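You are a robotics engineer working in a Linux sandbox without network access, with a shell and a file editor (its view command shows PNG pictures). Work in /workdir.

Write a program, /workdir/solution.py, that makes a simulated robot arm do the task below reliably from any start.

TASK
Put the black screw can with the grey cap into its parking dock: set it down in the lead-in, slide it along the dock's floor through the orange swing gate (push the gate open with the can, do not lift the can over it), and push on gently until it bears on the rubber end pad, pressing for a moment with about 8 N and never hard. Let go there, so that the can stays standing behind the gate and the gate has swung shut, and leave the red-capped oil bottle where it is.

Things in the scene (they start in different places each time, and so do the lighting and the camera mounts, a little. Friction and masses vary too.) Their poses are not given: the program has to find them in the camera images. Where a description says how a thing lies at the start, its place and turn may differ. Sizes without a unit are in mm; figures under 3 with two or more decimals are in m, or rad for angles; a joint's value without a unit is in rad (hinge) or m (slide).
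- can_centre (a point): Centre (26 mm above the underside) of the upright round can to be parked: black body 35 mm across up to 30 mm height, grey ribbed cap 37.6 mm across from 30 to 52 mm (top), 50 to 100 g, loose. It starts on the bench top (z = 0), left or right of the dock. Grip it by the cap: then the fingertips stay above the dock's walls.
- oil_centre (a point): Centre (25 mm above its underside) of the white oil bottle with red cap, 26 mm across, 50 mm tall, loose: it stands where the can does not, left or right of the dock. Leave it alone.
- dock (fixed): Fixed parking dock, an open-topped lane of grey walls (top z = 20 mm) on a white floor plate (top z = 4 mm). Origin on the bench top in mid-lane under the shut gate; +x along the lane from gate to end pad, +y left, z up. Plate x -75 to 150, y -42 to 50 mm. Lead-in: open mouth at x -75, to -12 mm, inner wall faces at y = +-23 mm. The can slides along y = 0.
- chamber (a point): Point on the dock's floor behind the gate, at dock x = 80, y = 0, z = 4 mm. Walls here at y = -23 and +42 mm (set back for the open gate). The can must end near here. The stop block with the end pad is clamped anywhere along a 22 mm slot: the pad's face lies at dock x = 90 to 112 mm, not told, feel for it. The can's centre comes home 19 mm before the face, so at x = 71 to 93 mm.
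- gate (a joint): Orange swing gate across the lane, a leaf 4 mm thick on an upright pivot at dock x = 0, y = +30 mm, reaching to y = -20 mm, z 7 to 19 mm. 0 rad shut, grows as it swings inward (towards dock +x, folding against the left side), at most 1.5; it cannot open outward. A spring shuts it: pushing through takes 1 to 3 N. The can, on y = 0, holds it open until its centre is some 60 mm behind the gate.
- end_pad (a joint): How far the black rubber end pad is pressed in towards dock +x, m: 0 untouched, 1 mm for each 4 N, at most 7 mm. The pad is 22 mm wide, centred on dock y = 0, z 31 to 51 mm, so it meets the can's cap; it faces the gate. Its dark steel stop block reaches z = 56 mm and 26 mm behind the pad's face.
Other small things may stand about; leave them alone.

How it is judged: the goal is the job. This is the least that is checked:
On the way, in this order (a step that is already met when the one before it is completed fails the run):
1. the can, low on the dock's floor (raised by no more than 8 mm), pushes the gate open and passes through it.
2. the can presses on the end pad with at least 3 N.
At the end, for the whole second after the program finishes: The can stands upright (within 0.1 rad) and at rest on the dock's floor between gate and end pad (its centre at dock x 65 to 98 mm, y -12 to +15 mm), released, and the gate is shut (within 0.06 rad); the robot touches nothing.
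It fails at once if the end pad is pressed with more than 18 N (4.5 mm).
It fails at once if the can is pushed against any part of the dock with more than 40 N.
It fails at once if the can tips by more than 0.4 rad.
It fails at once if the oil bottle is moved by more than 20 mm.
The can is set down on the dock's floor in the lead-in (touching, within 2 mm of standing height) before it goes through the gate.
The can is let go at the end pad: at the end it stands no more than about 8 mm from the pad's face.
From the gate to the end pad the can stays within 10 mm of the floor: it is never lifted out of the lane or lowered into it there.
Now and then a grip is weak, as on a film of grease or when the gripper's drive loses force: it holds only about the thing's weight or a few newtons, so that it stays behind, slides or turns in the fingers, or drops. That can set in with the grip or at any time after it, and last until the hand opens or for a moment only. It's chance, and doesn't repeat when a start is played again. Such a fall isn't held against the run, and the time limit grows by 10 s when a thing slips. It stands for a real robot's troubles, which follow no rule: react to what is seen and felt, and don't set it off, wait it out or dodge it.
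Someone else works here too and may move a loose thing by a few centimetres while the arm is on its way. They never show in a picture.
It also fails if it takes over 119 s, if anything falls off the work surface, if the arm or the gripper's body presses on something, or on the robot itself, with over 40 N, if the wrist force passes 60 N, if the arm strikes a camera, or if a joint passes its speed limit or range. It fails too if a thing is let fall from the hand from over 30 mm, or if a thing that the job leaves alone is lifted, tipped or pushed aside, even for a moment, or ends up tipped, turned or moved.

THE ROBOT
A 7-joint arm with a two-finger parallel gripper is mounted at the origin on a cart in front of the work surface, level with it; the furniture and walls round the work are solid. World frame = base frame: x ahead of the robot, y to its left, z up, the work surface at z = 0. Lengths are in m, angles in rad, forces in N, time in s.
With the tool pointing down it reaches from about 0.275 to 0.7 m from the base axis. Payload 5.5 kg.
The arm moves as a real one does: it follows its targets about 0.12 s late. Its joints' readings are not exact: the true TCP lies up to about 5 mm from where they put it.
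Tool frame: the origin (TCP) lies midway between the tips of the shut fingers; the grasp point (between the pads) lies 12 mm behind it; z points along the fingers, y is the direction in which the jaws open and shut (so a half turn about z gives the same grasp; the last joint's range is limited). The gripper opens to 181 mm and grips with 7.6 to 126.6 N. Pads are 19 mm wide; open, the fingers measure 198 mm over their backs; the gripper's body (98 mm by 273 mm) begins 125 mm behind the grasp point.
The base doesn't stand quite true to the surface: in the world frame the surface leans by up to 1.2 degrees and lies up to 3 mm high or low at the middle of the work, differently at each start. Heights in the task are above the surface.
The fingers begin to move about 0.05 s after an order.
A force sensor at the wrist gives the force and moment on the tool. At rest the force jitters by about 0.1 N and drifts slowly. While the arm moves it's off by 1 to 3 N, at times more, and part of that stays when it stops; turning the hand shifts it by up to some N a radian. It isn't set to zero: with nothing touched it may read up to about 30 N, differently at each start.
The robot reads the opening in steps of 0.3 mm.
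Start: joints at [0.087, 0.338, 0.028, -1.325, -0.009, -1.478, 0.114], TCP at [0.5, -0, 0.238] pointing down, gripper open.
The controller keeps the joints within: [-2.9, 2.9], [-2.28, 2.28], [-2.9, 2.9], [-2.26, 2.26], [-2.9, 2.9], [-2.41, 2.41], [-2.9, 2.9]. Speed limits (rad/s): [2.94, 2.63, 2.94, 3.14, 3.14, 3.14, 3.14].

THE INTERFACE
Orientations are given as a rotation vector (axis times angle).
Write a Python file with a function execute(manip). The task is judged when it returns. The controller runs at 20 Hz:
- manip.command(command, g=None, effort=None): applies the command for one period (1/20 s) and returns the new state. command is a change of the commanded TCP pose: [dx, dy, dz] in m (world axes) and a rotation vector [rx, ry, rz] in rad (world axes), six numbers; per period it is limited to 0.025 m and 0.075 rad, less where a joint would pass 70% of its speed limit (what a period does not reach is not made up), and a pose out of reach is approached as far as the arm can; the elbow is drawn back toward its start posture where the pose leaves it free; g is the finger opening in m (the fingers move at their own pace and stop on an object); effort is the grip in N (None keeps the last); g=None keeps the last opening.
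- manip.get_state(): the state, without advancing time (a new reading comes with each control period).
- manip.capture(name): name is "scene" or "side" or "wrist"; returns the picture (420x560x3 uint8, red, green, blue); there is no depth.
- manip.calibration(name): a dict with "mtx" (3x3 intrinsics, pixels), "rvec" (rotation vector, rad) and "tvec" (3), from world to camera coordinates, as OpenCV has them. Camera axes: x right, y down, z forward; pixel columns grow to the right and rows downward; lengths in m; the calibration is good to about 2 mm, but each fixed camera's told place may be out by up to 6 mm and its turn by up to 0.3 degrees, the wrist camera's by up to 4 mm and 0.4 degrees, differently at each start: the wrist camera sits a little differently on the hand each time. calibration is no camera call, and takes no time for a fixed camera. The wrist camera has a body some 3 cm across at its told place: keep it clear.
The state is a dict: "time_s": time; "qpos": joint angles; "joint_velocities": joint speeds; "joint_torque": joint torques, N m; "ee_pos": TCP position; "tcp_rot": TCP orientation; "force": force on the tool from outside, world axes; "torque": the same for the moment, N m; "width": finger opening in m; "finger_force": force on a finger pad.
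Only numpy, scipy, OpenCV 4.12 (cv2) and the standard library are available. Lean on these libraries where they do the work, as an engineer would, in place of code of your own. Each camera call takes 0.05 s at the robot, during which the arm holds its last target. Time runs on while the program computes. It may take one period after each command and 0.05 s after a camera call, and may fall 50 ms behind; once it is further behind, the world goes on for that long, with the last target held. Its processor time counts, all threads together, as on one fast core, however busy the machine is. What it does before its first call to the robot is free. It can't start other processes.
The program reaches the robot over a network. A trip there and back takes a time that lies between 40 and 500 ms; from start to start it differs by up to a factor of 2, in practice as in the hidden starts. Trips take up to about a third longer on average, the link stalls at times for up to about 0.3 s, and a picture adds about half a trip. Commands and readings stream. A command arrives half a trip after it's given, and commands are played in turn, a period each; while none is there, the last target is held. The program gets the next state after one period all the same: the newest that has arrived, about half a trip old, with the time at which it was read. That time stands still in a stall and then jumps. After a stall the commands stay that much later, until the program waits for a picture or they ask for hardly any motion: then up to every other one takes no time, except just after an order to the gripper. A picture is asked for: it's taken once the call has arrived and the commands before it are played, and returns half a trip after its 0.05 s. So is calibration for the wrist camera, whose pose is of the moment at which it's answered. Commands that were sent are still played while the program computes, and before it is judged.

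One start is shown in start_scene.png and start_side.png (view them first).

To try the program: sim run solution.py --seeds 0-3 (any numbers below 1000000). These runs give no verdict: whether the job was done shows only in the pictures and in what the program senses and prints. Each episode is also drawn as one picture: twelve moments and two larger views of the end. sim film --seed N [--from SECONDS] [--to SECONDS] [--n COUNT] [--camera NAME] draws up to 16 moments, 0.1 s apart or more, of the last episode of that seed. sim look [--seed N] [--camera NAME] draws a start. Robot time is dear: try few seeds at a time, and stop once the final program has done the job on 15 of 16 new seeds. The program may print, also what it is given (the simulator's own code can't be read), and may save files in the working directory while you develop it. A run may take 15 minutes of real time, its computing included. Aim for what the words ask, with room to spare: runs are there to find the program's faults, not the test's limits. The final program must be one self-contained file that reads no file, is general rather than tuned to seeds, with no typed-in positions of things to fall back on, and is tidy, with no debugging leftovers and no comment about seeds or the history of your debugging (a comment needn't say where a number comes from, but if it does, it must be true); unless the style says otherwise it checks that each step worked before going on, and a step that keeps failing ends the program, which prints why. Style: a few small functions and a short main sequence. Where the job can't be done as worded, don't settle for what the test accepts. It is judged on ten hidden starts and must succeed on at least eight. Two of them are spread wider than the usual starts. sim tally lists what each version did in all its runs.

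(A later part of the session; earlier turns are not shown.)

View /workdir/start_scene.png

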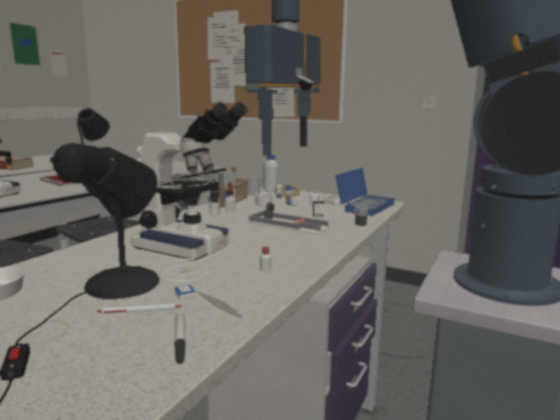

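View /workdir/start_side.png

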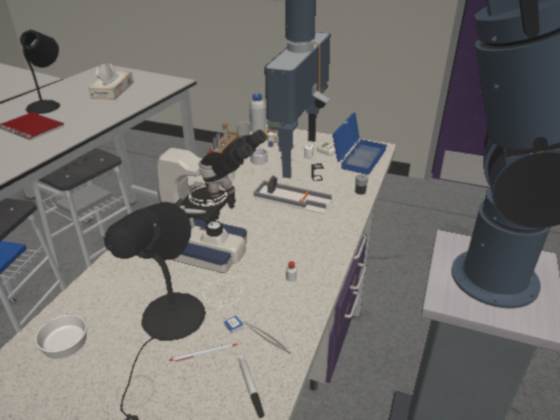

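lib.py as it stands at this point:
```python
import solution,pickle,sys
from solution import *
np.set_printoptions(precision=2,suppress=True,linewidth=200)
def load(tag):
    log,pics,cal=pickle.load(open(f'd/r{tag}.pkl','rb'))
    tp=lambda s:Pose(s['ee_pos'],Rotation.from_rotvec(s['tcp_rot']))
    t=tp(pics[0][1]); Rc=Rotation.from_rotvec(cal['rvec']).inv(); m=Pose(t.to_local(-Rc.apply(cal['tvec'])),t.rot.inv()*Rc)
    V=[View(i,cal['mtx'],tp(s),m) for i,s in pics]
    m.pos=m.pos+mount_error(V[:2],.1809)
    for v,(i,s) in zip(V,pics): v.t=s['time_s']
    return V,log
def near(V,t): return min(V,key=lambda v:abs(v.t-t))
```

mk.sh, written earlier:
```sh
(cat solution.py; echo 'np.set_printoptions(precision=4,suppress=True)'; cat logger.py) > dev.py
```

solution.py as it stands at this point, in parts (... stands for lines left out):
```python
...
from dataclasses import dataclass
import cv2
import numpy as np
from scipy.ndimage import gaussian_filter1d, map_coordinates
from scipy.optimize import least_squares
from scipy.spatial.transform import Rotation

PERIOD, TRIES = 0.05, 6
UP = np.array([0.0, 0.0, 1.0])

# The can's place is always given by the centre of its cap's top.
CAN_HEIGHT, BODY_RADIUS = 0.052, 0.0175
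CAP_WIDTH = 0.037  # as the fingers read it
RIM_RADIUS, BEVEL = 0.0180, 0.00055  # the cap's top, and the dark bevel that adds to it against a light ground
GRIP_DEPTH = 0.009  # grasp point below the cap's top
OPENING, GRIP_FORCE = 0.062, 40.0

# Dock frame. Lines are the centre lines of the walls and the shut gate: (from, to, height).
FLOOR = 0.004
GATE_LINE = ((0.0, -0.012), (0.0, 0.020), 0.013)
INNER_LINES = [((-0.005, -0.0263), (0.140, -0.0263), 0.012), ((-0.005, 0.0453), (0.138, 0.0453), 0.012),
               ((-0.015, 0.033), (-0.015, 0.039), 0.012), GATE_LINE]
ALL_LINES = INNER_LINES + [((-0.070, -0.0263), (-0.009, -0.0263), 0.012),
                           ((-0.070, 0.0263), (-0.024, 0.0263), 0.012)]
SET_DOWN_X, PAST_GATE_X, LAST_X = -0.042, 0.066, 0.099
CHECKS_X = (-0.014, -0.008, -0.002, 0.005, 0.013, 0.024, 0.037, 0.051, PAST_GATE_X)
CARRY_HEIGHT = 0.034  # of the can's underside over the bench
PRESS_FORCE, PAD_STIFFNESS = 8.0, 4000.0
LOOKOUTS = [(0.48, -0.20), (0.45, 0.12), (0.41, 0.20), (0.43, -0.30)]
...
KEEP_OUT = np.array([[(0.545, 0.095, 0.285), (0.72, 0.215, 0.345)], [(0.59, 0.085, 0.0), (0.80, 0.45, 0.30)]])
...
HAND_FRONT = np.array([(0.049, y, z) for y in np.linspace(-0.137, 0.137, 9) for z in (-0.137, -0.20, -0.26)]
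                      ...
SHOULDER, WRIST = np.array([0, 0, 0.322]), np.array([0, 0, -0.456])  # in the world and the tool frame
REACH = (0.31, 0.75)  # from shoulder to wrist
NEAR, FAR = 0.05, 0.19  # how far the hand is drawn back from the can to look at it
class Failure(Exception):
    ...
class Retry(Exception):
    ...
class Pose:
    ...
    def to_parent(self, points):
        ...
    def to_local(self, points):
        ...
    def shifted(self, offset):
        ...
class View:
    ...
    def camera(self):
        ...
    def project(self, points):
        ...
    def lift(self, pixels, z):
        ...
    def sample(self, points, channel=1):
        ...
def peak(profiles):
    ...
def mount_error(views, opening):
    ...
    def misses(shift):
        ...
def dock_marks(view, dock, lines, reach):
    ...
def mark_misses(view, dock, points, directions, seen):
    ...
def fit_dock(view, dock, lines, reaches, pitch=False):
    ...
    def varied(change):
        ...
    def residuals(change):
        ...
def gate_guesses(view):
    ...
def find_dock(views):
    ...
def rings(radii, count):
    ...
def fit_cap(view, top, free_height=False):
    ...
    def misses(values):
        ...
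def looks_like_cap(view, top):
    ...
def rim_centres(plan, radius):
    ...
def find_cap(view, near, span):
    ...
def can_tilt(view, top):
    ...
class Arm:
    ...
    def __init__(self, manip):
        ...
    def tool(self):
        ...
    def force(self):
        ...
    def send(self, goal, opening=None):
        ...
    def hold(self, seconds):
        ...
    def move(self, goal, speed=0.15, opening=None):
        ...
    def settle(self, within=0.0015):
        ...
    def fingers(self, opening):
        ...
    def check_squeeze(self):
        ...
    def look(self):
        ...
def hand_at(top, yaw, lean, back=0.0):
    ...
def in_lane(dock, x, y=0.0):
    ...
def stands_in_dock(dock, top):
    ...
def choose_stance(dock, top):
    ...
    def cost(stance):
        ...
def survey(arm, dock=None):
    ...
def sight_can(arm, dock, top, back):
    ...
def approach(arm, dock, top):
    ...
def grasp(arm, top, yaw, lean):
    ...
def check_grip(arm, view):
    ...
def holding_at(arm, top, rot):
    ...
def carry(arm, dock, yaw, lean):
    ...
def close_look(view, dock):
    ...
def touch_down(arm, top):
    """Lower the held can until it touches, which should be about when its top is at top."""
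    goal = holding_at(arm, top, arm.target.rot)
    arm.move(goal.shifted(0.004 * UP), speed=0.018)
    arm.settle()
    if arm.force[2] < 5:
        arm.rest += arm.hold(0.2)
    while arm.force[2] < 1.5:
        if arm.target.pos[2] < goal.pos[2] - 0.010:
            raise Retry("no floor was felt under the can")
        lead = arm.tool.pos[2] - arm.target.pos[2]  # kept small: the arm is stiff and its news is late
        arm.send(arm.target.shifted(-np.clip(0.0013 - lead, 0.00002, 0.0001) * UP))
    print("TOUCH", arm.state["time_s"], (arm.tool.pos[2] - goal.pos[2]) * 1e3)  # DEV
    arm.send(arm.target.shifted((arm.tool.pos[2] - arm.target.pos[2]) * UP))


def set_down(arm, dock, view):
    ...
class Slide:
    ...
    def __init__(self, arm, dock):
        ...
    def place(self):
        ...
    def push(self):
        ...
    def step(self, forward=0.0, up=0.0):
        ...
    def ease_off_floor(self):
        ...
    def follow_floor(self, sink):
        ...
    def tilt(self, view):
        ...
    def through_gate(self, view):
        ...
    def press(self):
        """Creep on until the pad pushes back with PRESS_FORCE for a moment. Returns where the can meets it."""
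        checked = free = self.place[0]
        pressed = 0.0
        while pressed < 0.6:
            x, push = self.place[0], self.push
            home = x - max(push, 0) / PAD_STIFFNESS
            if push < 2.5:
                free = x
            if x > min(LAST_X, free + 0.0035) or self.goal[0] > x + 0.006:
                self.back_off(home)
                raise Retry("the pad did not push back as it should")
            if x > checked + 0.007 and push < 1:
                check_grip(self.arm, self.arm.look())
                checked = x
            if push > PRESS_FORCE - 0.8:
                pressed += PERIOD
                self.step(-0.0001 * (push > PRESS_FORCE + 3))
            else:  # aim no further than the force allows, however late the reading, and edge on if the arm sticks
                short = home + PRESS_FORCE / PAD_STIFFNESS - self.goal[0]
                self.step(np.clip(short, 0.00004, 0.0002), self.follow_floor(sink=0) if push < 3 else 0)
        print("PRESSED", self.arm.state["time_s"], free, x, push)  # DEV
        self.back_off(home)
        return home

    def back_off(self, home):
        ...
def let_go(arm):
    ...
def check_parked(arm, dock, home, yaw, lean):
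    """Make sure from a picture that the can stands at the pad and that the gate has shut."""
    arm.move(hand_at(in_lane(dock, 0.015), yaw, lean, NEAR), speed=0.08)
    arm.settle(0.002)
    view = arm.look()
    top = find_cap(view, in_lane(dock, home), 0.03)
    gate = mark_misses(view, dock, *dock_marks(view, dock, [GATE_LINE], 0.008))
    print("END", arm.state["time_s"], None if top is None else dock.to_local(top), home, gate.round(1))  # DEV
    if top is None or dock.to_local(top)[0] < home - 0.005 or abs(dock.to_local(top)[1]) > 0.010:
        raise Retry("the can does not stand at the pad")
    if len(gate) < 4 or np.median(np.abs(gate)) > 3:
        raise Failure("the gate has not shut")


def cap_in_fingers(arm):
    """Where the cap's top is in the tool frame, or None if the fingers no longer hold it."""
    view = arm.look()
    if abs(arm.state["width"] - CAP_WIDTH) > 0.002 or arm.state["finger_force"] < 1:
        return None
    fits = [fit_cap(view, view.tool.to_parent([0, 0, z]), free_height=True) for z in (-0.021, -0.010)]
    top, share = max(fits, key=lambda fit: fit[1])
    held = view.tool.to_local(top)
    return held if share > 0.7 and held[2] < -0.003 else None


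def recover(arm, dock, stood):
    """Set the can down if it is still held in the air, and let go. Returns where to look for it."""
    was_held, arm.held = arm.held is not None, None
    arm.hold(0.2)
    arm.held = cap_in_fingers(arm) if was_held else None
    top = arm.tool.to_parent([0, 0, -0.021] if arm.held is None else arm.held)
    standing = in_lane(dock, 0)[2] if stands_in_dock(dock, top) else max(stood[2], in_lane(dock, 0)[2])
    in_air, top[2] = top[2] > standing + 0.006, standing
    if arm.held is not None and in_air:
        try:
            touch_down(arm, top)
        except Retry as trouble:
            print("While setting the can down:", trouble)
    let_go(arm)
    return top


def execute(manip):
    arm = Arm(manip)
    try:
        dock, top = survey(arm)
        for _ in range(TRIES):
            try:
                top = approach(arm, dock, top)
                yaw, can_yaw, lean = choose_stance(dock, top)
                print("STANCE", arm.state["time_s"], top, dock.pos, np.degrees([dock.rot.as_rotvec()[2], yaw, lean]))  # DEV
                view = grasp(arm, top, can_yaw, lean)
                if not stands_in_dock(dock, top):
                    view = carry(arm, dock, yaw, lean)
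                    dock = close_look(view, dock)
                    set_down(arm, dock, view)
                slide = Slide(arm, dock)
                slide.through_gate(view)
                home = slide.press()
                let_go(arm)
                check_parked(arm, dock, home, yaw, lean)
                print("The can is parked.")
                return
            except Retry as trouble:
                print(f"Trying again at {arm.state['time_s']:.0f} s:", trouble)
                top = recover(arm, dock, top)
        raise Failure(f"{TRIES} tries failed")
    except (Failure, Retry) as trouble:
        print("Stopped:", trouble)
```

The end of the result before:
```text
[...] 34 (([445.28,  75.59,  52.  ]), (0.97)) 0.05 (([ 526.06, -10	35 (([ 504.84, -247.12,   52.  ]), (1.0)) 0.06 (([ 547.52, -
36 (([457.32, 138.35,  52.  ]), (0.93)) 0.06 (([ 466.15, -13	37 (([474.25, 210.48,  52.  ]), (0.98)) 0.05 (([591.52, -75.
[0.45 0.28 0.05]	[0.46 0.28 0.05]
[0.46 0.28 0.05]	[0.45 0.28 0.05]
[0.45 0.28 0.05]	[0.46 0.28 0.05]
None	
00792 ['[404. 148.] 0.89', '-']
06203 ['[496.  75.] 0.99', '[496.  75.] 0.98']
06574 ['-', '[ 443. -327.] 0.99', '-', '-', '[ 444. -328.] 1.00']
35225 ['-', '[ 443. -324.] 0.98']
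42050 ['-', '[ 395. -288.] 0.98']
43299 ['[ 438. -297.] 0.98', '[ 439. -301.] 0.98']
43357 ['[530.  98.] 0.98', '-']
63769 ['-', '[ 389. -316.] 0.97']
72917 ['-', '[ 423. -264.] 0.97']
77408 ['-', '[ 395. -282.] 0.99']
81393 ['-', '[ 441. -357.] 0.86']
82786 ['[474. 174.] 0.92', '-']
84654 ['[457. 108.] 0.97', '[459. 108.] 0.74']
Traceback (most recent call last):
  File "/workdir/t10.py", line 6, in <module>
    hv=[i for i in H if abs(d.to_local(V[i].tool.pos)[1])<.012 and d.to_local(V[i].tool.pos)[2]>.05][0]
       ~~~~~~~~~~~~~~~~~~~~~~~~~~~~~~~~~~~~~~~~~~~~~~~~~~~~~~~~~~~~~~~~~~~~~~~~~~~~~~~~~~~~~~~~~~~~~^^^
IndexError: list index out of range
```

```bash
cd /workdir; sh mk.sh; (cat dev.py; echo 'DUR=8; WHEN=lambda s,st: s.n>42'; cat inject.py) > dev2.py; sim run dev2.py --seeds 104;  (cat dev.py; echo 'DUR=8; WHEN=lambda s,st: st["ee_pos"][0]>0.60 and st["ee_pos"][2]<.045'; cat inject.py) > dev2.py; sim run dev2.py --seeds 101;  (cat dev.py; echo 'DUR=20; WHEN=lambda s,st: s.n>3'; cat inject.py) > dev2.py; sim run dev2.py --seeds 106
```

```text
seed 104: ran (41.3 s, 0.98 s of it while the program computed)
  peaks (forces smoothed over 0.04 s; joint_speed as a share of its limit): {'wrist_N': 19.93, 'joint_speed': 0.31}
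  printed:
    STANCE 7.4083 [0.4554 0.1076 0.0509] [ 0.5173 -0.12   -0.0046] [-15.8084 -15.8084   9.    ]
    Trying again at 11 s: the grip has weakened
    STANCE 13.3333 [0.4557 0.1072 0.0506] [ 0.5173 -0.12   -0.0046] [-15.8084 -15.8084   9.    ]
    GRASP 16.7833 [0.4549 0.1066 0.0501] [ 0.0015  0.0001 -0.0204] 0.9833333333333333
    INJECT 19.3917 [0.4594 0.0212 0.0636]
      chk 20.0 [1.95 0.16] dz -8.7 share 0.53 0.040870000000000004 0.2
    Trying again at 20 s: the can moved in the fingers
    Stopped: no upright can was seen
    tag 84654
seed 104 drawn, picture: /workdir/pics/film_23_104.png
1 run
seed 101: ran (59.55 s, 0.28 s of it while the program computed)
  peaks (forces smoothed over 0.04 s; joint_speed as a share of its limit): {'wrist_N': 16.57, 'joint_speed': 0.2}
  printed:
    STANCE 5.6167 [ 0.4409 -0.3284  0.0438] [ 0.5832 -0.1859 -0.0044] [0.5586 0.5586 0.    ]
    GRASP 8.7667 [ 0.4411 -0.3285  0.0452] [-0.     -0.0001 -0.0224] 0.975
    DOCK 72 [-1.4453 -0.24    1.1888] [ 0.5818 -0.1862 -0.0032] [ 0.0025 -1.3075  0.3495]
    TOUCH 19.4917 -1.3888641920461777
      tilt -0.014 0.030372436156815057 -0.007916094922703452
    INJECT 30.275 [ 0.6048 -0.186   0.0289]
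    Trying again at 31 s: the grip has weakened
    STANCE 33.8417 [ 0.6033 -0.1912  0.0503] [ 0.5818 -0.1862 -0.0032] [0.3495 0.3495 0.    ]
    GRASP 37.8 [ 0.6032 -0.1913  0.0516] [-0.0003 -0.     -0.0219] 0.9833333333333333
    PRESSED 52.4583 0.08635667064721263 0.08793702777242231 8.026083722157066
    BACKED [ 0.0848 -0.0005  0.0548] [ 0.0412  0.4134 -0.6849] 0.054306158552141354
    END 58.05 [ 0.0863 -0.0003  0.056 ] 0.08593050684188304 [-0.4 -0.4 -0.4 -0.4 -0.3 -0.3 -0.3 -0.3 -0.3 -0.3]
    The can is parked.
    tag 06574
seed 101 drawn, picture: /workdir/pics/film_24_101.png
1 run
seed 106: ran (61.33 s, 0.2 s of it while the program computed)
  peaks (forces smoothed over 0.04 s; joint_speed as a share of its limit): {'wrist_N': 15.71, 'joint_speed': 0.34}
  printed:
    STANCE 7.9 [ 0.4363 -0.3043  0.0491] [ 0.6215 -0.0752 -0.0061] [-4.3777  5.6223 27.    ]
    GRASP 11.5583 [ 0.436  -0.3044  0.0479] [ 0.0033  0.0001 -0.0189] 0.9416666666666667
    INJECT 11.6583 [ 0.4416 -0.3044  0.0295]
      chk 13.0 [-3.57 -0.16] dz -3.4 share 0.36 0.040870000000000004 0.0
    Trying again at 13 s: the can moved in the fingers
    STANCE 17.1333 [ 0.4364 -0.3024  0.0492] [ 0.6215 -0.0752 -0.0061] [-4.3777  5.6223 27.    ]
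    GRASP 20.9 [ 0.437  -0.3017  0.0481] [ 0.0031  0.0001 -0.0189] 0.925
    DOCK 78 [-0.1218  0.71    4.2728] [ 0.6214 -0.0745 -0.0018] [-0.0017 -0.5833 -4.1075]
    TOUCH 31.4583 2.50254060215864
    PRESSED 53.575 0.07086244186250125 0.07257708427907221 8.321453960074209
    BACKED [0.0694 0.0002 0.0594] [-0.0939  0.2456 -0.1404] 0.05890620265435185
    END 59.85 [ 0.0697 -0.0005  0.056 ] 0.07049672078905365 [-1.7 -1.6 -1.6 -1.6 -1.6 -1.5 -1.5 -1.4 -1.4 -1.4]
    The can is parked.
    tag 43299
seed 106 drawn, picture: /workdir/pics/film_25_106.png
1 run
```

```bash
cd /workdir; python3 - <<'E'
from lib import *
V,log=load('84654'); ff=[(round(s['time_s'],2),round(s['finger_force']),round(s['width']*1e3)) for c,s in log if s['time_s']<21]; print([b for a,b in zip(ff,ff[1:]) if a[1:]!=b[1:]])
cv2.imwrite('m2.png',np.hstack([v.image[:330,:,::-1] for v in V if 19.5<v.t][:4]))
E
sim film --seed 104 --from 19 --to 21 --n 12 --camera wrist
```

View /workdir/m2.png

```text
[(3.15, 0, 180), (3.21, 0, 172), (3.25, 0, 164), (3.3, 0, 154), (3.42, 0, 129), (3.46, 0, 120), (3.51, 0, 109), (3.56, 0, 98), (3.61, 0, 87), (3.66, 0, 76), (3.7, 0, 68), (3.75, 0, 64), (3.77, 0, 63), (3.83, 0, 62), (10.0, 0, 53), (10.06, 0, 42), (10.1, 40, 37), (10.62, 17, 37), (11.12, 2, 38), (11.17, 0, 43), (11.22, 0, 54), (11.27, 0, 59), (11.3, 0, 60), (11.35, 0, 61), (11.38, 0, 62), (16.03, 0, 56), (16.08, 0, 47), (16.1, 0, 44), (16.23, 40, 37), (20.07, 0, 41), (20.73, 1, 41)]
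picture: /workdir/pics/part_0_104.png
```

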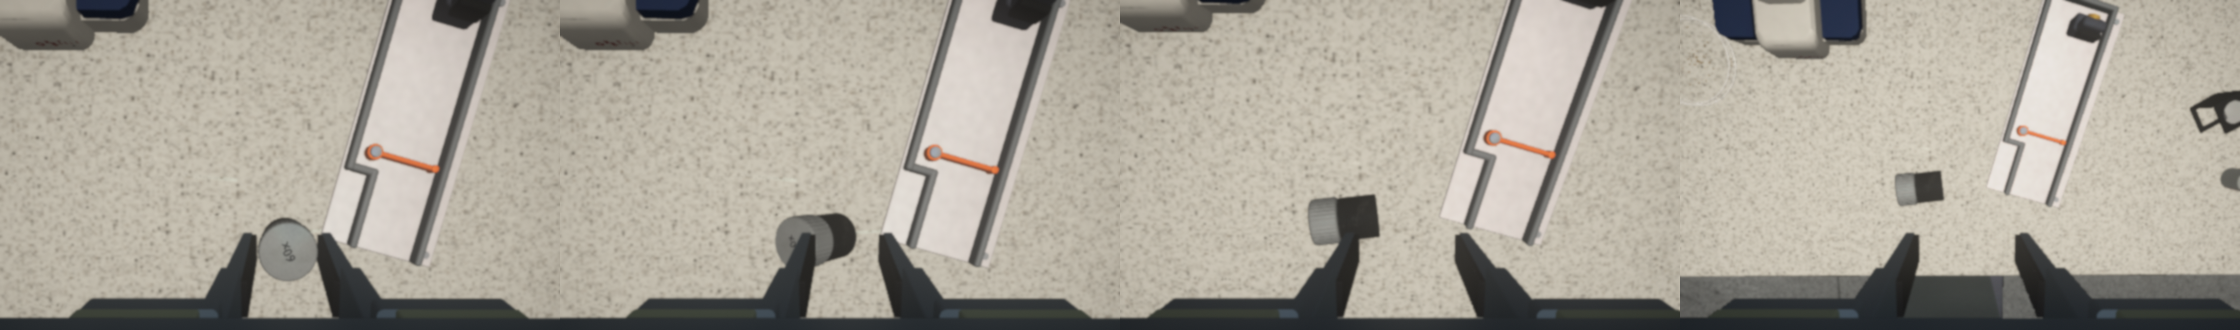

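```bash
cd /workdir; python3 - <<'E'
exec(open('ed.py').read())
s=''.join(l for l in s.splitlines(True) if '# DEV' not in l)
rep("goal.shifted(0.004 * UP)","goal.shifted(0.0055 * UP)")
between("            if x > min(LAST_X","        self.back_off(home)\n        return home",'''            if x > checked + (0.007 if push < 1 else 0.010):
                check_grip(self.arm, self.arm.look())
                checked = x
            elif push > PRESS_FORCE - 0.8:
                pressed, hardest = pressed + PERIOD, max(hardest, push)
                self.step(-0.0001 * (push > PRESS_FORCE + 3))
            elif x > min(LAST_X, free + 0.0035) or self.goal[0] > x + 0.006:
                self.back_off(home)
                raise Retry("the pad did not push back as it should")
            else:  # aim no further than the force allows, however late the reading, and edge on if the arm sticks
                short = home + PRESS_FORCE / PAD_STIFFNESS - self.goal[0]
                self.step(np.clip(short, 0.00004, 0.0002), self.follow_floor(sink=0) if push < 3 else 0)
        print(f"Met the pad at dock x = {1000 * home:.0f} mm and pressed it with up to {hardest:.1f} N.")
''')
rep("        pressed = 0.0\n","        pressed = hardest = 0.0\n")
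rep('''        raise Failure("the gate has not shut")
''','''        raise Failure("the gate has not shut")
    print("The can is parked at dock x = {:.0f}, y = {:.0f} mm and the gate is shut.".format(
        *1000 * dock.to_local(top)))
''')
rep('''                print("The can is parked.")
''','')
rep("CAP_WIDTH = 0.037  # as the fingers read it\n","CAP_WIDTH = 0.037  # as the fingers read it\n")
rep('''OPENING, GRIP''','''USUAL_HOLD = np.array([0.0, 0.0, -0.021])  # the cap's top in the tool frame, roughly, when it is gripped
OPENING, GRIP''')
rep("view.tool.to_parent([0, 0, z]), free_height=True) for z in (-0.021, -0.010)]","view.tool.to_parent(share * USUAL_HOLD), free_height=True) for share in (1, 0.5)]")
rep("share * USUAL_HOLD), free_height=True) for share in","depth * USUAL_HOLD), free_height=True) for depth in")
rep("[0, 0, -0.021] if arm.held","USUAL_HOLD if arm.held")
save()
E
sed -n '1,50p;255,700p' solution.py; wc -l solution.py; awk 'length>120' solution.py
```

```text
"""Park the screw can in its dock: set it down, slide it through the gate, press it home."""
from dataclasses import dataclass

import cv2
import numpy as np
from scipy.ndimage import gaussian_filter1d, map_coordinates
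from scipy.optimize import least_squares
from scipy.spatial.transform import Rotation

PERIOD, TRIES = 0.05, 6
UP = np.array([0.0, 0.0, 1.0])

# The can's place is always given by the centre of its cap's top.
CAN_HEIGHT, BODY_RADIUS = 0.052, 0.0175
CAP_WIDTH = 0.037  # as the fingers read it
RIM_RADIUS, BEVEL = 0.0180, 0.00055  # the cap's top, and the dark bevel that adds to it against a light ground
GRIP_DEPTH = 0.009  # grasp point below the cap's top
USUAL_HOLD = np.array([0.0, 0.0, -0.021])  # the cap's top in the tool frame, roughly, when it is gripped
OPENING, GRIP_FORCE = 0.062, 40.0

# Dock frame. Lines are the centre lines of the walls and the shut gate: (from, to, height).
FLOOR = 0.004
GATE_LINE = ((0.0, -0.012), (0.0, 0.020), 0.013)
INNER_LINES = [((-0.005, -0.0263), (0.140, -0.0263), 0.012), ((-0.005, 0.0453), (0.138, 0.0453), 0.012),
               ((-0.015, 0.033), (-0.015, 0.039), 0.012), GATE_LINE]
ALL_LINES = INNER_LINES + [((-0.070, -0.0263), (-0.009, -0.0263), 0.012),
                           ((-0.070, 0.0263), (-0.024, 0.0263), 0.012)]
SET_DOWN_X, PAST_GATE_X, LAST_X = -0.042, 0.066, 0.099
CHECKS_X = (-0.014, -0.008, -0.002, 0.005, 0.013, 0.024, 0.037, 0.051, PAST_GATE_X)
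CARRY_HEIGHT = 0.034  # of the can's underside over the bench
PRESS_FORCE, PAD_STIFFNESS = 8.0, 4000.0

LOOKOUTS = [(0.48, -0.20), (0.45, 0.12), (0.41, 0.20), (0.43, -0.30)]
# Room the hand keeps out of (lower and upper corners): the microscope's eyepieces, and its stand.
KEEP_OUT = np.array([[(0.545, 0.095, 0.285), (0.72, 0.215, 0.345)], [(0.59, 0.085, 0.0), (0.80, 0.45, 0.30)]])
# Front of the gripper's body, the wrist camera and the wrist, in the tool frame.
HAND_FRONT = np.array([(0.049, y, z) for y in np.linspace(-0.137, 0.137, 9) for z in (-0.137, -0.20, -0.26)]
                      + [(0.091, y, z) for y in (-0.022, 0.008) for z in (-0.229, -0.259)]
                      + [(0.04, y, -0.32) for y in (-0.04, 0.04)])
SHOULDER, WRIST = np.array([0, 0, 0.322]), np.array([0, 0, -0.456])  # in the world and the tool frame
REACH = (0.31, 0.75)  # from shoulder to wrist
NEAR, FAR = 0.05, 0.19  # how far the hand is drawn back from the can to look at it


class Failure(Exception):
    """A step did not work, and trying again will not mend it."""


class Retry(Exception):
    """A step did not work, but taking hold of the can afresh may mend it."""
    return np.c_[columns, rows][np.argsort(-score[rows, columns])[:12]]


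def find_cap(view, near, span):
    """The centre of the cap's top within span of near (and at its height), or None."""
    scale, half = 0.001, span + 0.025
    corners = np.float32([[0, 0], [100, 0], [100, 100], [0, 100]])
    seen = view.project(near + np.c_[scale * corners - half, np.zeros(4)])
    warp = cv2.getPerspectiveTransform(np.float32(seen), corners)
    plan = cv2.warpPerspective(view.image[..., 1], warp, (int(2 * half / scale),) * 2)
    guesses = [near + np.r_[scale * centre - half, 0] for centre in rim_centres(plan, CAP_WIDTH / 2 / scale)]
    fits = [fit_cap(view, guess) for guess in guesses if looks_like_cap(view, guess)]
    top, share = max(fits, key=lambda fit: fit[1], default=(None, 0))
    return top if share > 0.7 else None


def can_tilt(view, top):
    """The can's tilt about the jaws' axis, from how much of its dark side shows before and behind the cap."""
    ahead = np.cross(UP, view.tool.rot.apply([0, 1, 0]))
    steps = np.arange(0.0195, 0.036, 0.0002)
    cap = np.median(view.sample(top + rings([0.013], 12), channel=0))
    dark = [np.sum(view.sample(top + side * steps[:, None] * ahead, channel=0) < 0.7 * cap) for side in (1, -1)]
    foot = top - CAN_HEIGHT * UP + np.outer([1, -1], BODY_RADIUS * ahead)
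    reach = (view.lift(view.project(foot), top[2]) - top) @ ahead * (1, -1)
    extra = 0.0002 * np.array(dark) - np.maximum(reach - steps[0], 0)
    return (extra[1] - extra[0]) / CAN_HEIGHT


# ---------------------------------------------------------------- moving

class Arm:
    """Streams pose targets to the robot and keeps its newest state."""

    def __init__(self, manip):
        self.manip = manip
        told = manip.calibration("wrist")
        self.state = manip.get_state()
        self.target = tool = self.tool
        turn = Rotation.from_rotvec(np.ravel(told["rvec"])).inv()
        self.mtx = np.array(told["mtx"])
        self.mount = Pose(tool.to_local(-turn.apply(np.ravel(told["tvec"]))), tool.rot.inv() * turn)
        self.held = None  # the cap's top in the tool frame, while the can is in the hand
        self.rest = np.array(self.state["force"])  # what the sensor reads with nothing touched

    @property
    def tool(self):
        return Pose(np.array(self.state["ee_pos"]), Rotation.from_rotvec(self.state["tcp_rot"]))

    @property
    def force(self):
        return np.array(self.state["force"]) - self.rest

    def send(self, goal, opening=None):
        way = goal.pos - self.target.pos
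        goal = Pose(self.target.pos + way / max(np.linalg.norm(way) / 0.02, 1), goal.rot)
        change = np.r_[goal.pos - self.target.pos, (goal.rot * self.target.rot.inv()).as_rotvec()]
        self.state = self.manip.command(change, opening, GRIP_FORCE)
        self.target = goal
        if self.held is not None and self.state["width"] < 0.034:
            self.held = None
            raise Retry("the can slipped out of the fingers")

    def hold(self, seconds):
        """Keep the target for a while and return the mean force."""
        forces = []
        for _ in range(round(seconds / PERIOD)):
            self.send(self.target)
            forces.append(self.force)
        return np.mean(forces, axis=0)

    def move(self, goal, speed=0.15, opening=None):
        """A straight move with smooth ends that backs off if it meets something."""
        start = self.target
        way, turn = goal.pos - start.pos, (goal.rot * start.rot.inv()).as_rotvec()
        seconds = max(np.linalg.norm(way) / speed, np.linalg.norm(turn) / 0.4, 0.2)
        for phase in np.linspace(0, np.pi, int(seconds / PERIOD) + 2)[1:]:
            share = (1 - np.cos(phase)) / 2
            self.send(Pose(start.pos + share * way, Rotation.from_rotvec(share * turn) * start.rot), opening)
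            if -self.force @ way > 10 * np.linalg.norm(way):
                self.send(self.tool.shifted(-0.005 * way / np.linalg.norm(way)))
                raise Retry("the hand met something on its way")

    def settle(self, within=0.0015):
        """Wait until the arm has come to rest at its target, or on something."""
        for _ in range(30):
            self.send(self.target)
            miss = np.linalg.norm(self.tool.pos - self.target.pos)
            still = np.abs(self.state["joint_velocities"]).max() < 0.02
            if (still and miss < within) or self.force[2] > 10:
                return
        if miss > 0.006:
            self.target = self.tool
            raise Retry("the arm did not reach its target")

    def fingers(self, opening):
        """Order an opening and wait until it is reached or the fingers bear on something."""
        for _ in range(50):
            self.send(self.target, opening)
            bearing = opening == 0 and self.state["finger_force"] > 0.9 * GRIP_FORCE
            if bearing or abs(self.state["width"] - opening) < 0.002:
                return

    def check_squeeze(self):
        if self.state["finger_force"] < 0.85 * GRIP_FORCE:
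            raise Retry("the grip has weakened")

    def look(self):
        image = self.manip.capture("wrist")
        self.state = self.manip.get_state()
        return View(image, self.mtx, self.tool, self.mount)


def hand_at(top, yaw, lean, back=0.0):
    """The tool's pose for a grip on the cap, leaning back about the jaws' axis and drawn back along itself."""
    rot = Rotation.from_euler("xyz", [np.pi, -lean, yaw])
    return Pose(top - GRIP_DEPTH * UP + rot.apply([0, 0, 0.012 - back]), rot)


def in_lane(dock, x, y=0.0):
    """The cap's top when the can stands on the dock's floor."""
    return dock.to_parent([x, y, FLOOR + CAN_HEIGHT])


def stands_in_dock(dock, top):
    x, y, _ = dock.to_local(top)
    return -0.060 < x < 0.110 and -0.010 < y < 0.028


def choose_stance(dock, top):
    """The hand's yaw in the lane, its yaw at the can and its lean: as square and upright as there is room for."""
    def cost(stance):
        yaw, can_yaw, lean = stance
        places = [(in_lane(dock, x), yaw) for x in np.linspace(SET_DOWN_X, LAST_X, 4)] + [(top, can_yaw)]
        poses = [hand_at(place, turn, lean, back) for place, turn in places for back in (0.0, NEAR)]
        points = np.vstack([pose.to_parent(HAND_FRONT) for pose in poses])[:, None]
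        outside = np.maximum(KEEP_OUT[:, 0] - points, points - KEEP_OUT[:, 1])
        room = outside.max(axis=2).min()
        spans = np.array([np.linalg.norm(pose.to_parent(WRIST) - SHOULDER) for pose in poses])
        return np.abs(spans - np.clip(spans, *REACH)).max(), -min(room, 0.025), lean + yaw

    yaws, docked = dock.rot.as_rotvec()[2] + np.radians([0, 10, 20]), stands_in_dock(dock, top)
    leans = np.radians(np.arange(0, 31, 3))
    return min(((yaw, yaw if docked else 0.0, lean) for yaw in yaws for lean in leans), key=cost)


# ---------------------------------------------------------------- the job's steps

def survey(arm, dock=None):
    """Look over the bench from above until the dock and the can have been seen."""
    views, first = [arm.look()], dock is None
    for xy in LOOKOUTS:
        arm.move(Pose(np.r_[xy, 0.238], Rotation.from_rotvec([np.pi, 0, 0])), speed=0.2)
        arm.settle(0.003)
        views.append(arm.look())
        if first and len(views) == 2:
            arm.mount.pos += mount_error(views, arm.state["width"])
        dock = dock or find_dock(views)
        for view in views[::-1] if dock else []:
            top = find_cap(view, np.r_[view.tool.pos[:2], dock.pos[2] + CAN_HEIGHT], 0.33)
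            if top is not None and 0.28 < np.linalg.norm(top[:2]) < 0.70:
                return dock, top
    raise Failure("no upright can was seen" if dock else "the dock was not seen")


def sight_can(arm, dock, top, back):
    """Hover over where the can was and return where it is now, or None."""
    _, yaw, lean = choose_stance(dock, top)
    if back == FAR or np.linalg.norm(arm.target.pos - top) > 0.15:
        arm.move(Pose(hand_at(top, yaw, lean, FAR).pos, hand_at(top, yaw, 0).rot), speed=0.2, opening=OPENING)
    if back == NEAR:
        arm.move(hand_at(top, yaw, lean, NEAR), opening=OPENING)
    arm.settle(0.002)
    view = arm.look()
    arm.rest += arm.force
    seen = find_cap(view, top, 0.06 + back)
    return seen if seen is None or back == FAR else fit_cap(view, seen, free_height=True)[0]


def approach(arm, dock, top):
    """Get the open hand over the can, searching more widely if it is not where it was."""
    for _ in range(3):
        seen = sight_can(arm, dock, top, NEAR)
        if seen is not None:
            return seen
        seen = sight_can(arm, dock, top, FAR)
        top = survey(arm, dock)[1] if seen is None else seen
    raise Failure("the can was seen from afar but not from nearby")


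def grasp(arm, top, yaw, lean):
    """Go down round the cap, make sure it is still there, and grip it. Returns a view of the grip."""
    above = hand_at(top, yaw, lean, NEAR)
    if np.linalg.norm(above.pos - arm.target.pos) > 0.006:
        arm.move(above, speed=0.08)
        arm.settle(0.002)
    arm.move(hand_at(top, yaw, lean), speed=0.04)
    arm.settle()
    view = arm.look()
    seen = find_cap(view, top, 0.02)
    if seen is None or np.linalg.norm(seen - top) > 0.012:
        raise Retry("the can is no longer between the fingers")
    top = fit_cap(view, seen, free_height=True)[0]
    if np.linalg.norm(hand_at(top, yaw, lean).pos - arm.target.pos) > 0.003:
        arm.move(hand_at(top, yaw, lean), speed=0.02)
        arm.settle()
    arm.fingers(0.0)
    view = arm.look()
    top, share = fit_cap(view, top, free_height=True)
    if share < 0.7 or abs(arm.state["width"] - CAP_WIDTH) > 0.002:
        raise Retry("the fingers did not shut on the cap")
    arm.check_squeeze()
    arm.held = view.tool.to_local(top)
    return view


def check_grip(arm, view):
    """Make sure that the can has not moved in the fingers and that they still squeeze it."""
    expected = view.tool.to_parent(arm.held)
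    level, share = fit_cap(view, expected)
    top = fit_cap(view, level, free_height=True)[0]
    if share < 0.6 or np.linalg.norm(level - expected) > 0.0012 or abs(top[2] - expected[2]) > 0.004:
        raise Retry("the can moved in the fingers")
    arm.check_squeeze()


def holding_at(arm, top, rot):
    """The tool's pose that brings the held cap's top to a place."""
    return Pose(top - rot.apply(arm.held), rot)


def carry(arm, dock, yaw, lean):
    """Lift the can over the walls to above the lead-in. Returns the view from there."""
    start, rot = arm.target.to_parent(arm.held), hand_at(UP, yaw, lean).rot
    end = in_lane(dock, SET_DOWN_X) + (CARRY_HEIGHT - FLOOR) * UP
    arm.move(arm.target.shifted(CARRY_HEIGHT * UP), speed=0.05)
    arm.hold(0.15)
    check_grip(arm, arm.look())
    if abs(start[1] - end[1]) > 0.09:  # cross the bench along its free front, and stop short of the walls
        beside = np.array([min(start[0], end[0]), end[1] + 0.085 * np.sign(start[1] - end[1]), end[2]])
        arm.move(holding_at(arm, beside, arm.target.rot), speed=0.10)
        check_grip(arm, arm.look())
    arm.move(holding_at(arm, end, rot), speed=0.08)
    arm.settle()
    return arm.look()


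def close_look(view, dock):
    """Refine the dock's pose from nearby, on the lines that the hand does not hide."""
    near, support = fit_dock(view, dock, INNER_LINES, (0.014, 0.012, 0.011), pitch=True)
    if support < 35 or np.linalg.norm(near.pos - dock.pos) > 0.015:
        raise Failure("the dock does not look as it did from above")
    return near


def touch_down(arm, top):
    """Lower the held can until it touches, which should be about when its top is at top."""
    goal = holding_at(arm, top, arm.target.rot)
    arm.move(goal.shifted(0.0055 * UP), speed=0.018)
    arm.settle()
    if arm.force[2] < 5:
        arm.rest += arm.hold(0.2)
    while arm.force[2] < 1.5:
        if arm.target.pos[2] < goal.pos[2] - 0.010:
            raise Retry("no floor was felt under the can")
        lead = arm.tool.pos[2] - arm.target.pos[2]  # kept small: the arm is stiff and its news is late
        arm.send(arm.target.shifted(-np.clip(0.0013 - lead, 0.00002, 0.0001) * UP))
    arm.send(arm.target.shifted((arm.tool.pos[2] - arm.target.pos[2]) * UP))


def set_down(arm, dock, view):
    """Stand the can in the lead-in, going by where the view from above it shows the can in the hand."""
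    check_grip(arm, view)
    arm.held = view.tool.to_local(fit_cap(view, view.tool.to_parent(arm.held), free_height=True)[0])
    touch_down(arm, in_lane(dock, SET_DOWN_X))


class Slide:
    """Moves the held can along the lane from where it stands, bearing no more than lightly on the floor."""

    def __init__(self, arm, dock):
        self.arm, self.dock = arm, dock
        self.goal = dock.to_local(arm.target.to_parent(arm.held))
        self.floor = self.place[2]

    @property
    def place(self):
        return self.dock.to_local(self.arm.tool.to_parent(self.arm.held))

    @property
    def push(self):
        return -self.arm.force @ self.dock.rot.apply([1, 0, 0])

    def step(self, forward=0.0, up=0.0):
        self.goal += forward, -np.clip(self.goal[1], -0.0002, 0.0002), up
        self.goal[2] = np.clip(self.goal[2], self.floor - 0.003, self.floor + 0.0045)
        self.arm.send(holding_at(self.arm, self.dock.to_parent(self.goal), self.arm.target.rot))
        self.arm.check_squeeze()

    def ease_off_floor(self):
        """Take the load off first, up and ahead: the joints' friction holds it against a small lift alone."""
        near_pad = self.goal[0] > PAST_GATE_X - 0.005
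        for count in range(60):
            if count >= 8 and (near_pad or self.arm.force[2] < 1.5):
                return
            self.step(0.00025 * (count < 15 and not near_pad), 0.0003)
        raise Retry("the can would not ease off the floor")

    def follow_floor(self, sink):
        """How far to rise in this period: up while the floor pushes, slowly down otherwise."""
        load, gap = self.arm.force[2] - 1.5, self.goal[2] - self.floor
        if load > 0:
            self.floor = self.place[2]
            return 0.000006 * min(3 + load, 15)
        return -0.0001 if gap > 0.0006 else -sink

    def tilt(self, view):
        return can_tilt(view, view.tool.to_parent(self.arm.held))

    def through_gate(self, view):
        """Push on in short stretches with a look after each: in a weak grip the gate soon tips the can."""
        upright = min(self.tilt(view), 0.09)
        self.ease_off_floor()
        for stop in [x for x in CHECKS_X if x > self.goal[0] + 0.001]:
            speed = 0.0
            while self.goal[0] < stop - 1e-6:
                speed = min(speed + 0.0001, 0.0005, stop - self.goal[0])
                self.step(speed, self.follow_floor(sink=0.00001 if stop < PAST_GATE_X else -0.00001))
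                if self.push > 12:
                    self.step(self.place[0] - self.goal[0] - 0.003)
                    raise Retry("the can is stuck in the lane")
            view = self.arm.look()
            check_grip(self.arm, view)
            if stop < 0.04 and self.tilt(view) > upright + 0.07:  # further on, the dark pad spoils the measure
                raise Retry("the can is tilting in the fingers")
            if stop == PAST_GATE_X and self.arm.force[2] < 1.5:
                self.arm.rest[:2] += self.arm.hold(0.2)[:2]

    def press(self):
        """Creep on until the pad pushes back with PRESS_FORCE for a moment. Returns where the can meets it."""
        checked = free = self.place[0]
        pressed = hardest = 0.0
        while pressed < 0.6:
            x, push = self.place[0], self.push
            home = x - max(push, 0) / PAD_STIFFNESS
            if push < 2.5:
                free = x
            if x > checked + (0.007 if push < 1 else 0.010):
                check_grip(self.arm, self.arm.look())
                checked = x
            elif push > PRESS_FORCE - 0.8:
                pressed, hardest = pressed + PERIOD, max(hardest, push)
                self.step(-0.0001 * (push > PRESS_FORCE + 3))
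            elif x > min(LAST_X, free + 0.0035) or self.goal[0] > x + 0.006:
                self.back_off(home)
                raise Retry("the pad did not push back as it should")
            else:  # aim no further than the force allows, however late the reading, and edge on if the arm sticks
                short = home + PRESS_FORCE / PAD_STIFFNESS - self.goal[0]
                self.step(np.clip(short, 0.00004, 0.0002), self.follow_floor(sink=0) if push < 3 else 0)
        print(f"Met the pad at dock x = {1000 * home:.0f} mm and pressed it with up to {hardest:.1f} N.")
        self.back_off(home)
        return home

    def back_off(self, home):
        """Unload the pad, which would throw the can back once let go, and stop just short of it."""
        for _ in range(50):
            back = min(0.0004, self.goal[0] - (home - 0.005))
            self.step(-back, 0.3 * back)
            if self.push < 1.5 and self.place[0] < home + 0.0005:
                break
        way = np.array([home - 0.0012, self.floor + 0.0002]) - self.goal[::2]
        for _ in range(12):
            self.step(*way / 12)
        self.arm.hold(0.2)
        check_grip(self.arm, self.arm.look())


def let_go(arm):
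    """Open the fingers and draw the hand back clear of the can."""
    arm.held = None
    arm.fingers(OPENING)
    arm.move(arm.target.shifted(arm.target.rot.apply([0, 0, -0.045])), speed=0.06)


def check_parked(arm, dock, home, yaw, lean):
    """Make sure from a picture that the can stands at the pad and that the gate has shut."""
    arm.move(hand_at(in_lane(dock, 0.015), yaw, lean, NEAR), speed=0.08)
    arm.settle(0.002)
    view = arm.look()
    top = find_cap(view, in_lane(dock, home), 0.03)
    gate = mark_misses(view, dock, *dock_marks(view, dock, [GATE_LINE], 0.008))
    if top is None or dock.to_local(top)[0] < home - 0.005 or abs(dock.to_local(top)[1]) > 0.010:
        raise Retry("the can does not stand at the pad")
    if len(gate) < 4 or np.median(np.abs(gate)) > 3:
        raise Failure("the gate has not shut")
    print("The can is parked at dock x = {:.0f}, y = {:.0f} mm and the gate is shut.".format(
        *1000 * dock.to_local(top)))


def cap_in_fingers(arm):
    """Where the cap's top is in the tool frame, or None if the fingers no longer hold it."""
    view = arm.look()
    if abs(arm.state["width"] - CAP_WIDTH) > 0.002 or arm.state["finger_force"] < 1:
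        return None
    fits = [fit_cap(view, view.tool.to_parent(depth * USUAL_HOLD), free_height=True) for depth in (1, 0.5)]
    top, share = max(fits, key=lambda fit: fit[1])
    held = view.tool.to_local(top)
    return held if share > 0.7 and held[2] < -0.003 else None


def recover(arm, dock, stood):
    """Set the can down if it is still held in the air, and let go. Returns where to look for it."""
    was_held, arm.held = arm.held is not None, None
    arm.hold(0.2)
    arm.held = cap_in_fingers(arm) if was_held else None
    top = arm.tool.to_parent(USUAL_HOLD if arm.held is None else arm.held)
    standing = in_lane(dock, 0)[2] if stands_in_dock(dock, top) else max(stood[2], in_lane(dock, 0)[2])
    in_air, top[2] = top[2] > standing + 0.006, standing
    if arm.held is not None and in_air:
        try:
            touch_down(arm, top)
        except Retry as trouble:
            print("While setting the can down:", trouble)
    let_go(arm)
    return top


def execute(manip):
    arm = Arm(manip)
    try:
        dock, top = survey(arm)
        for _ in range(TRIES):
            try:
                top = approach(arm, dock, top)
                yaw, can_yaw, lean = choose_stance(dock, top)
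                view = grasp(arm, top, can_yaw, lean)
                if not stands_in_dock(dock, top):
                    view = carry(arm, dock, yaw, lean)
                    dock = close_look(view, dock)
                    set_down(arm, dock, view)
                slide = Slide(arm, dock)
                slide.through_gate(view)
                home = slide.press()
                let_go(arm)
                check_parked(arm, dock, home, yaw, lean)
                return
            except Retry as trouble:
705 solution.py
```

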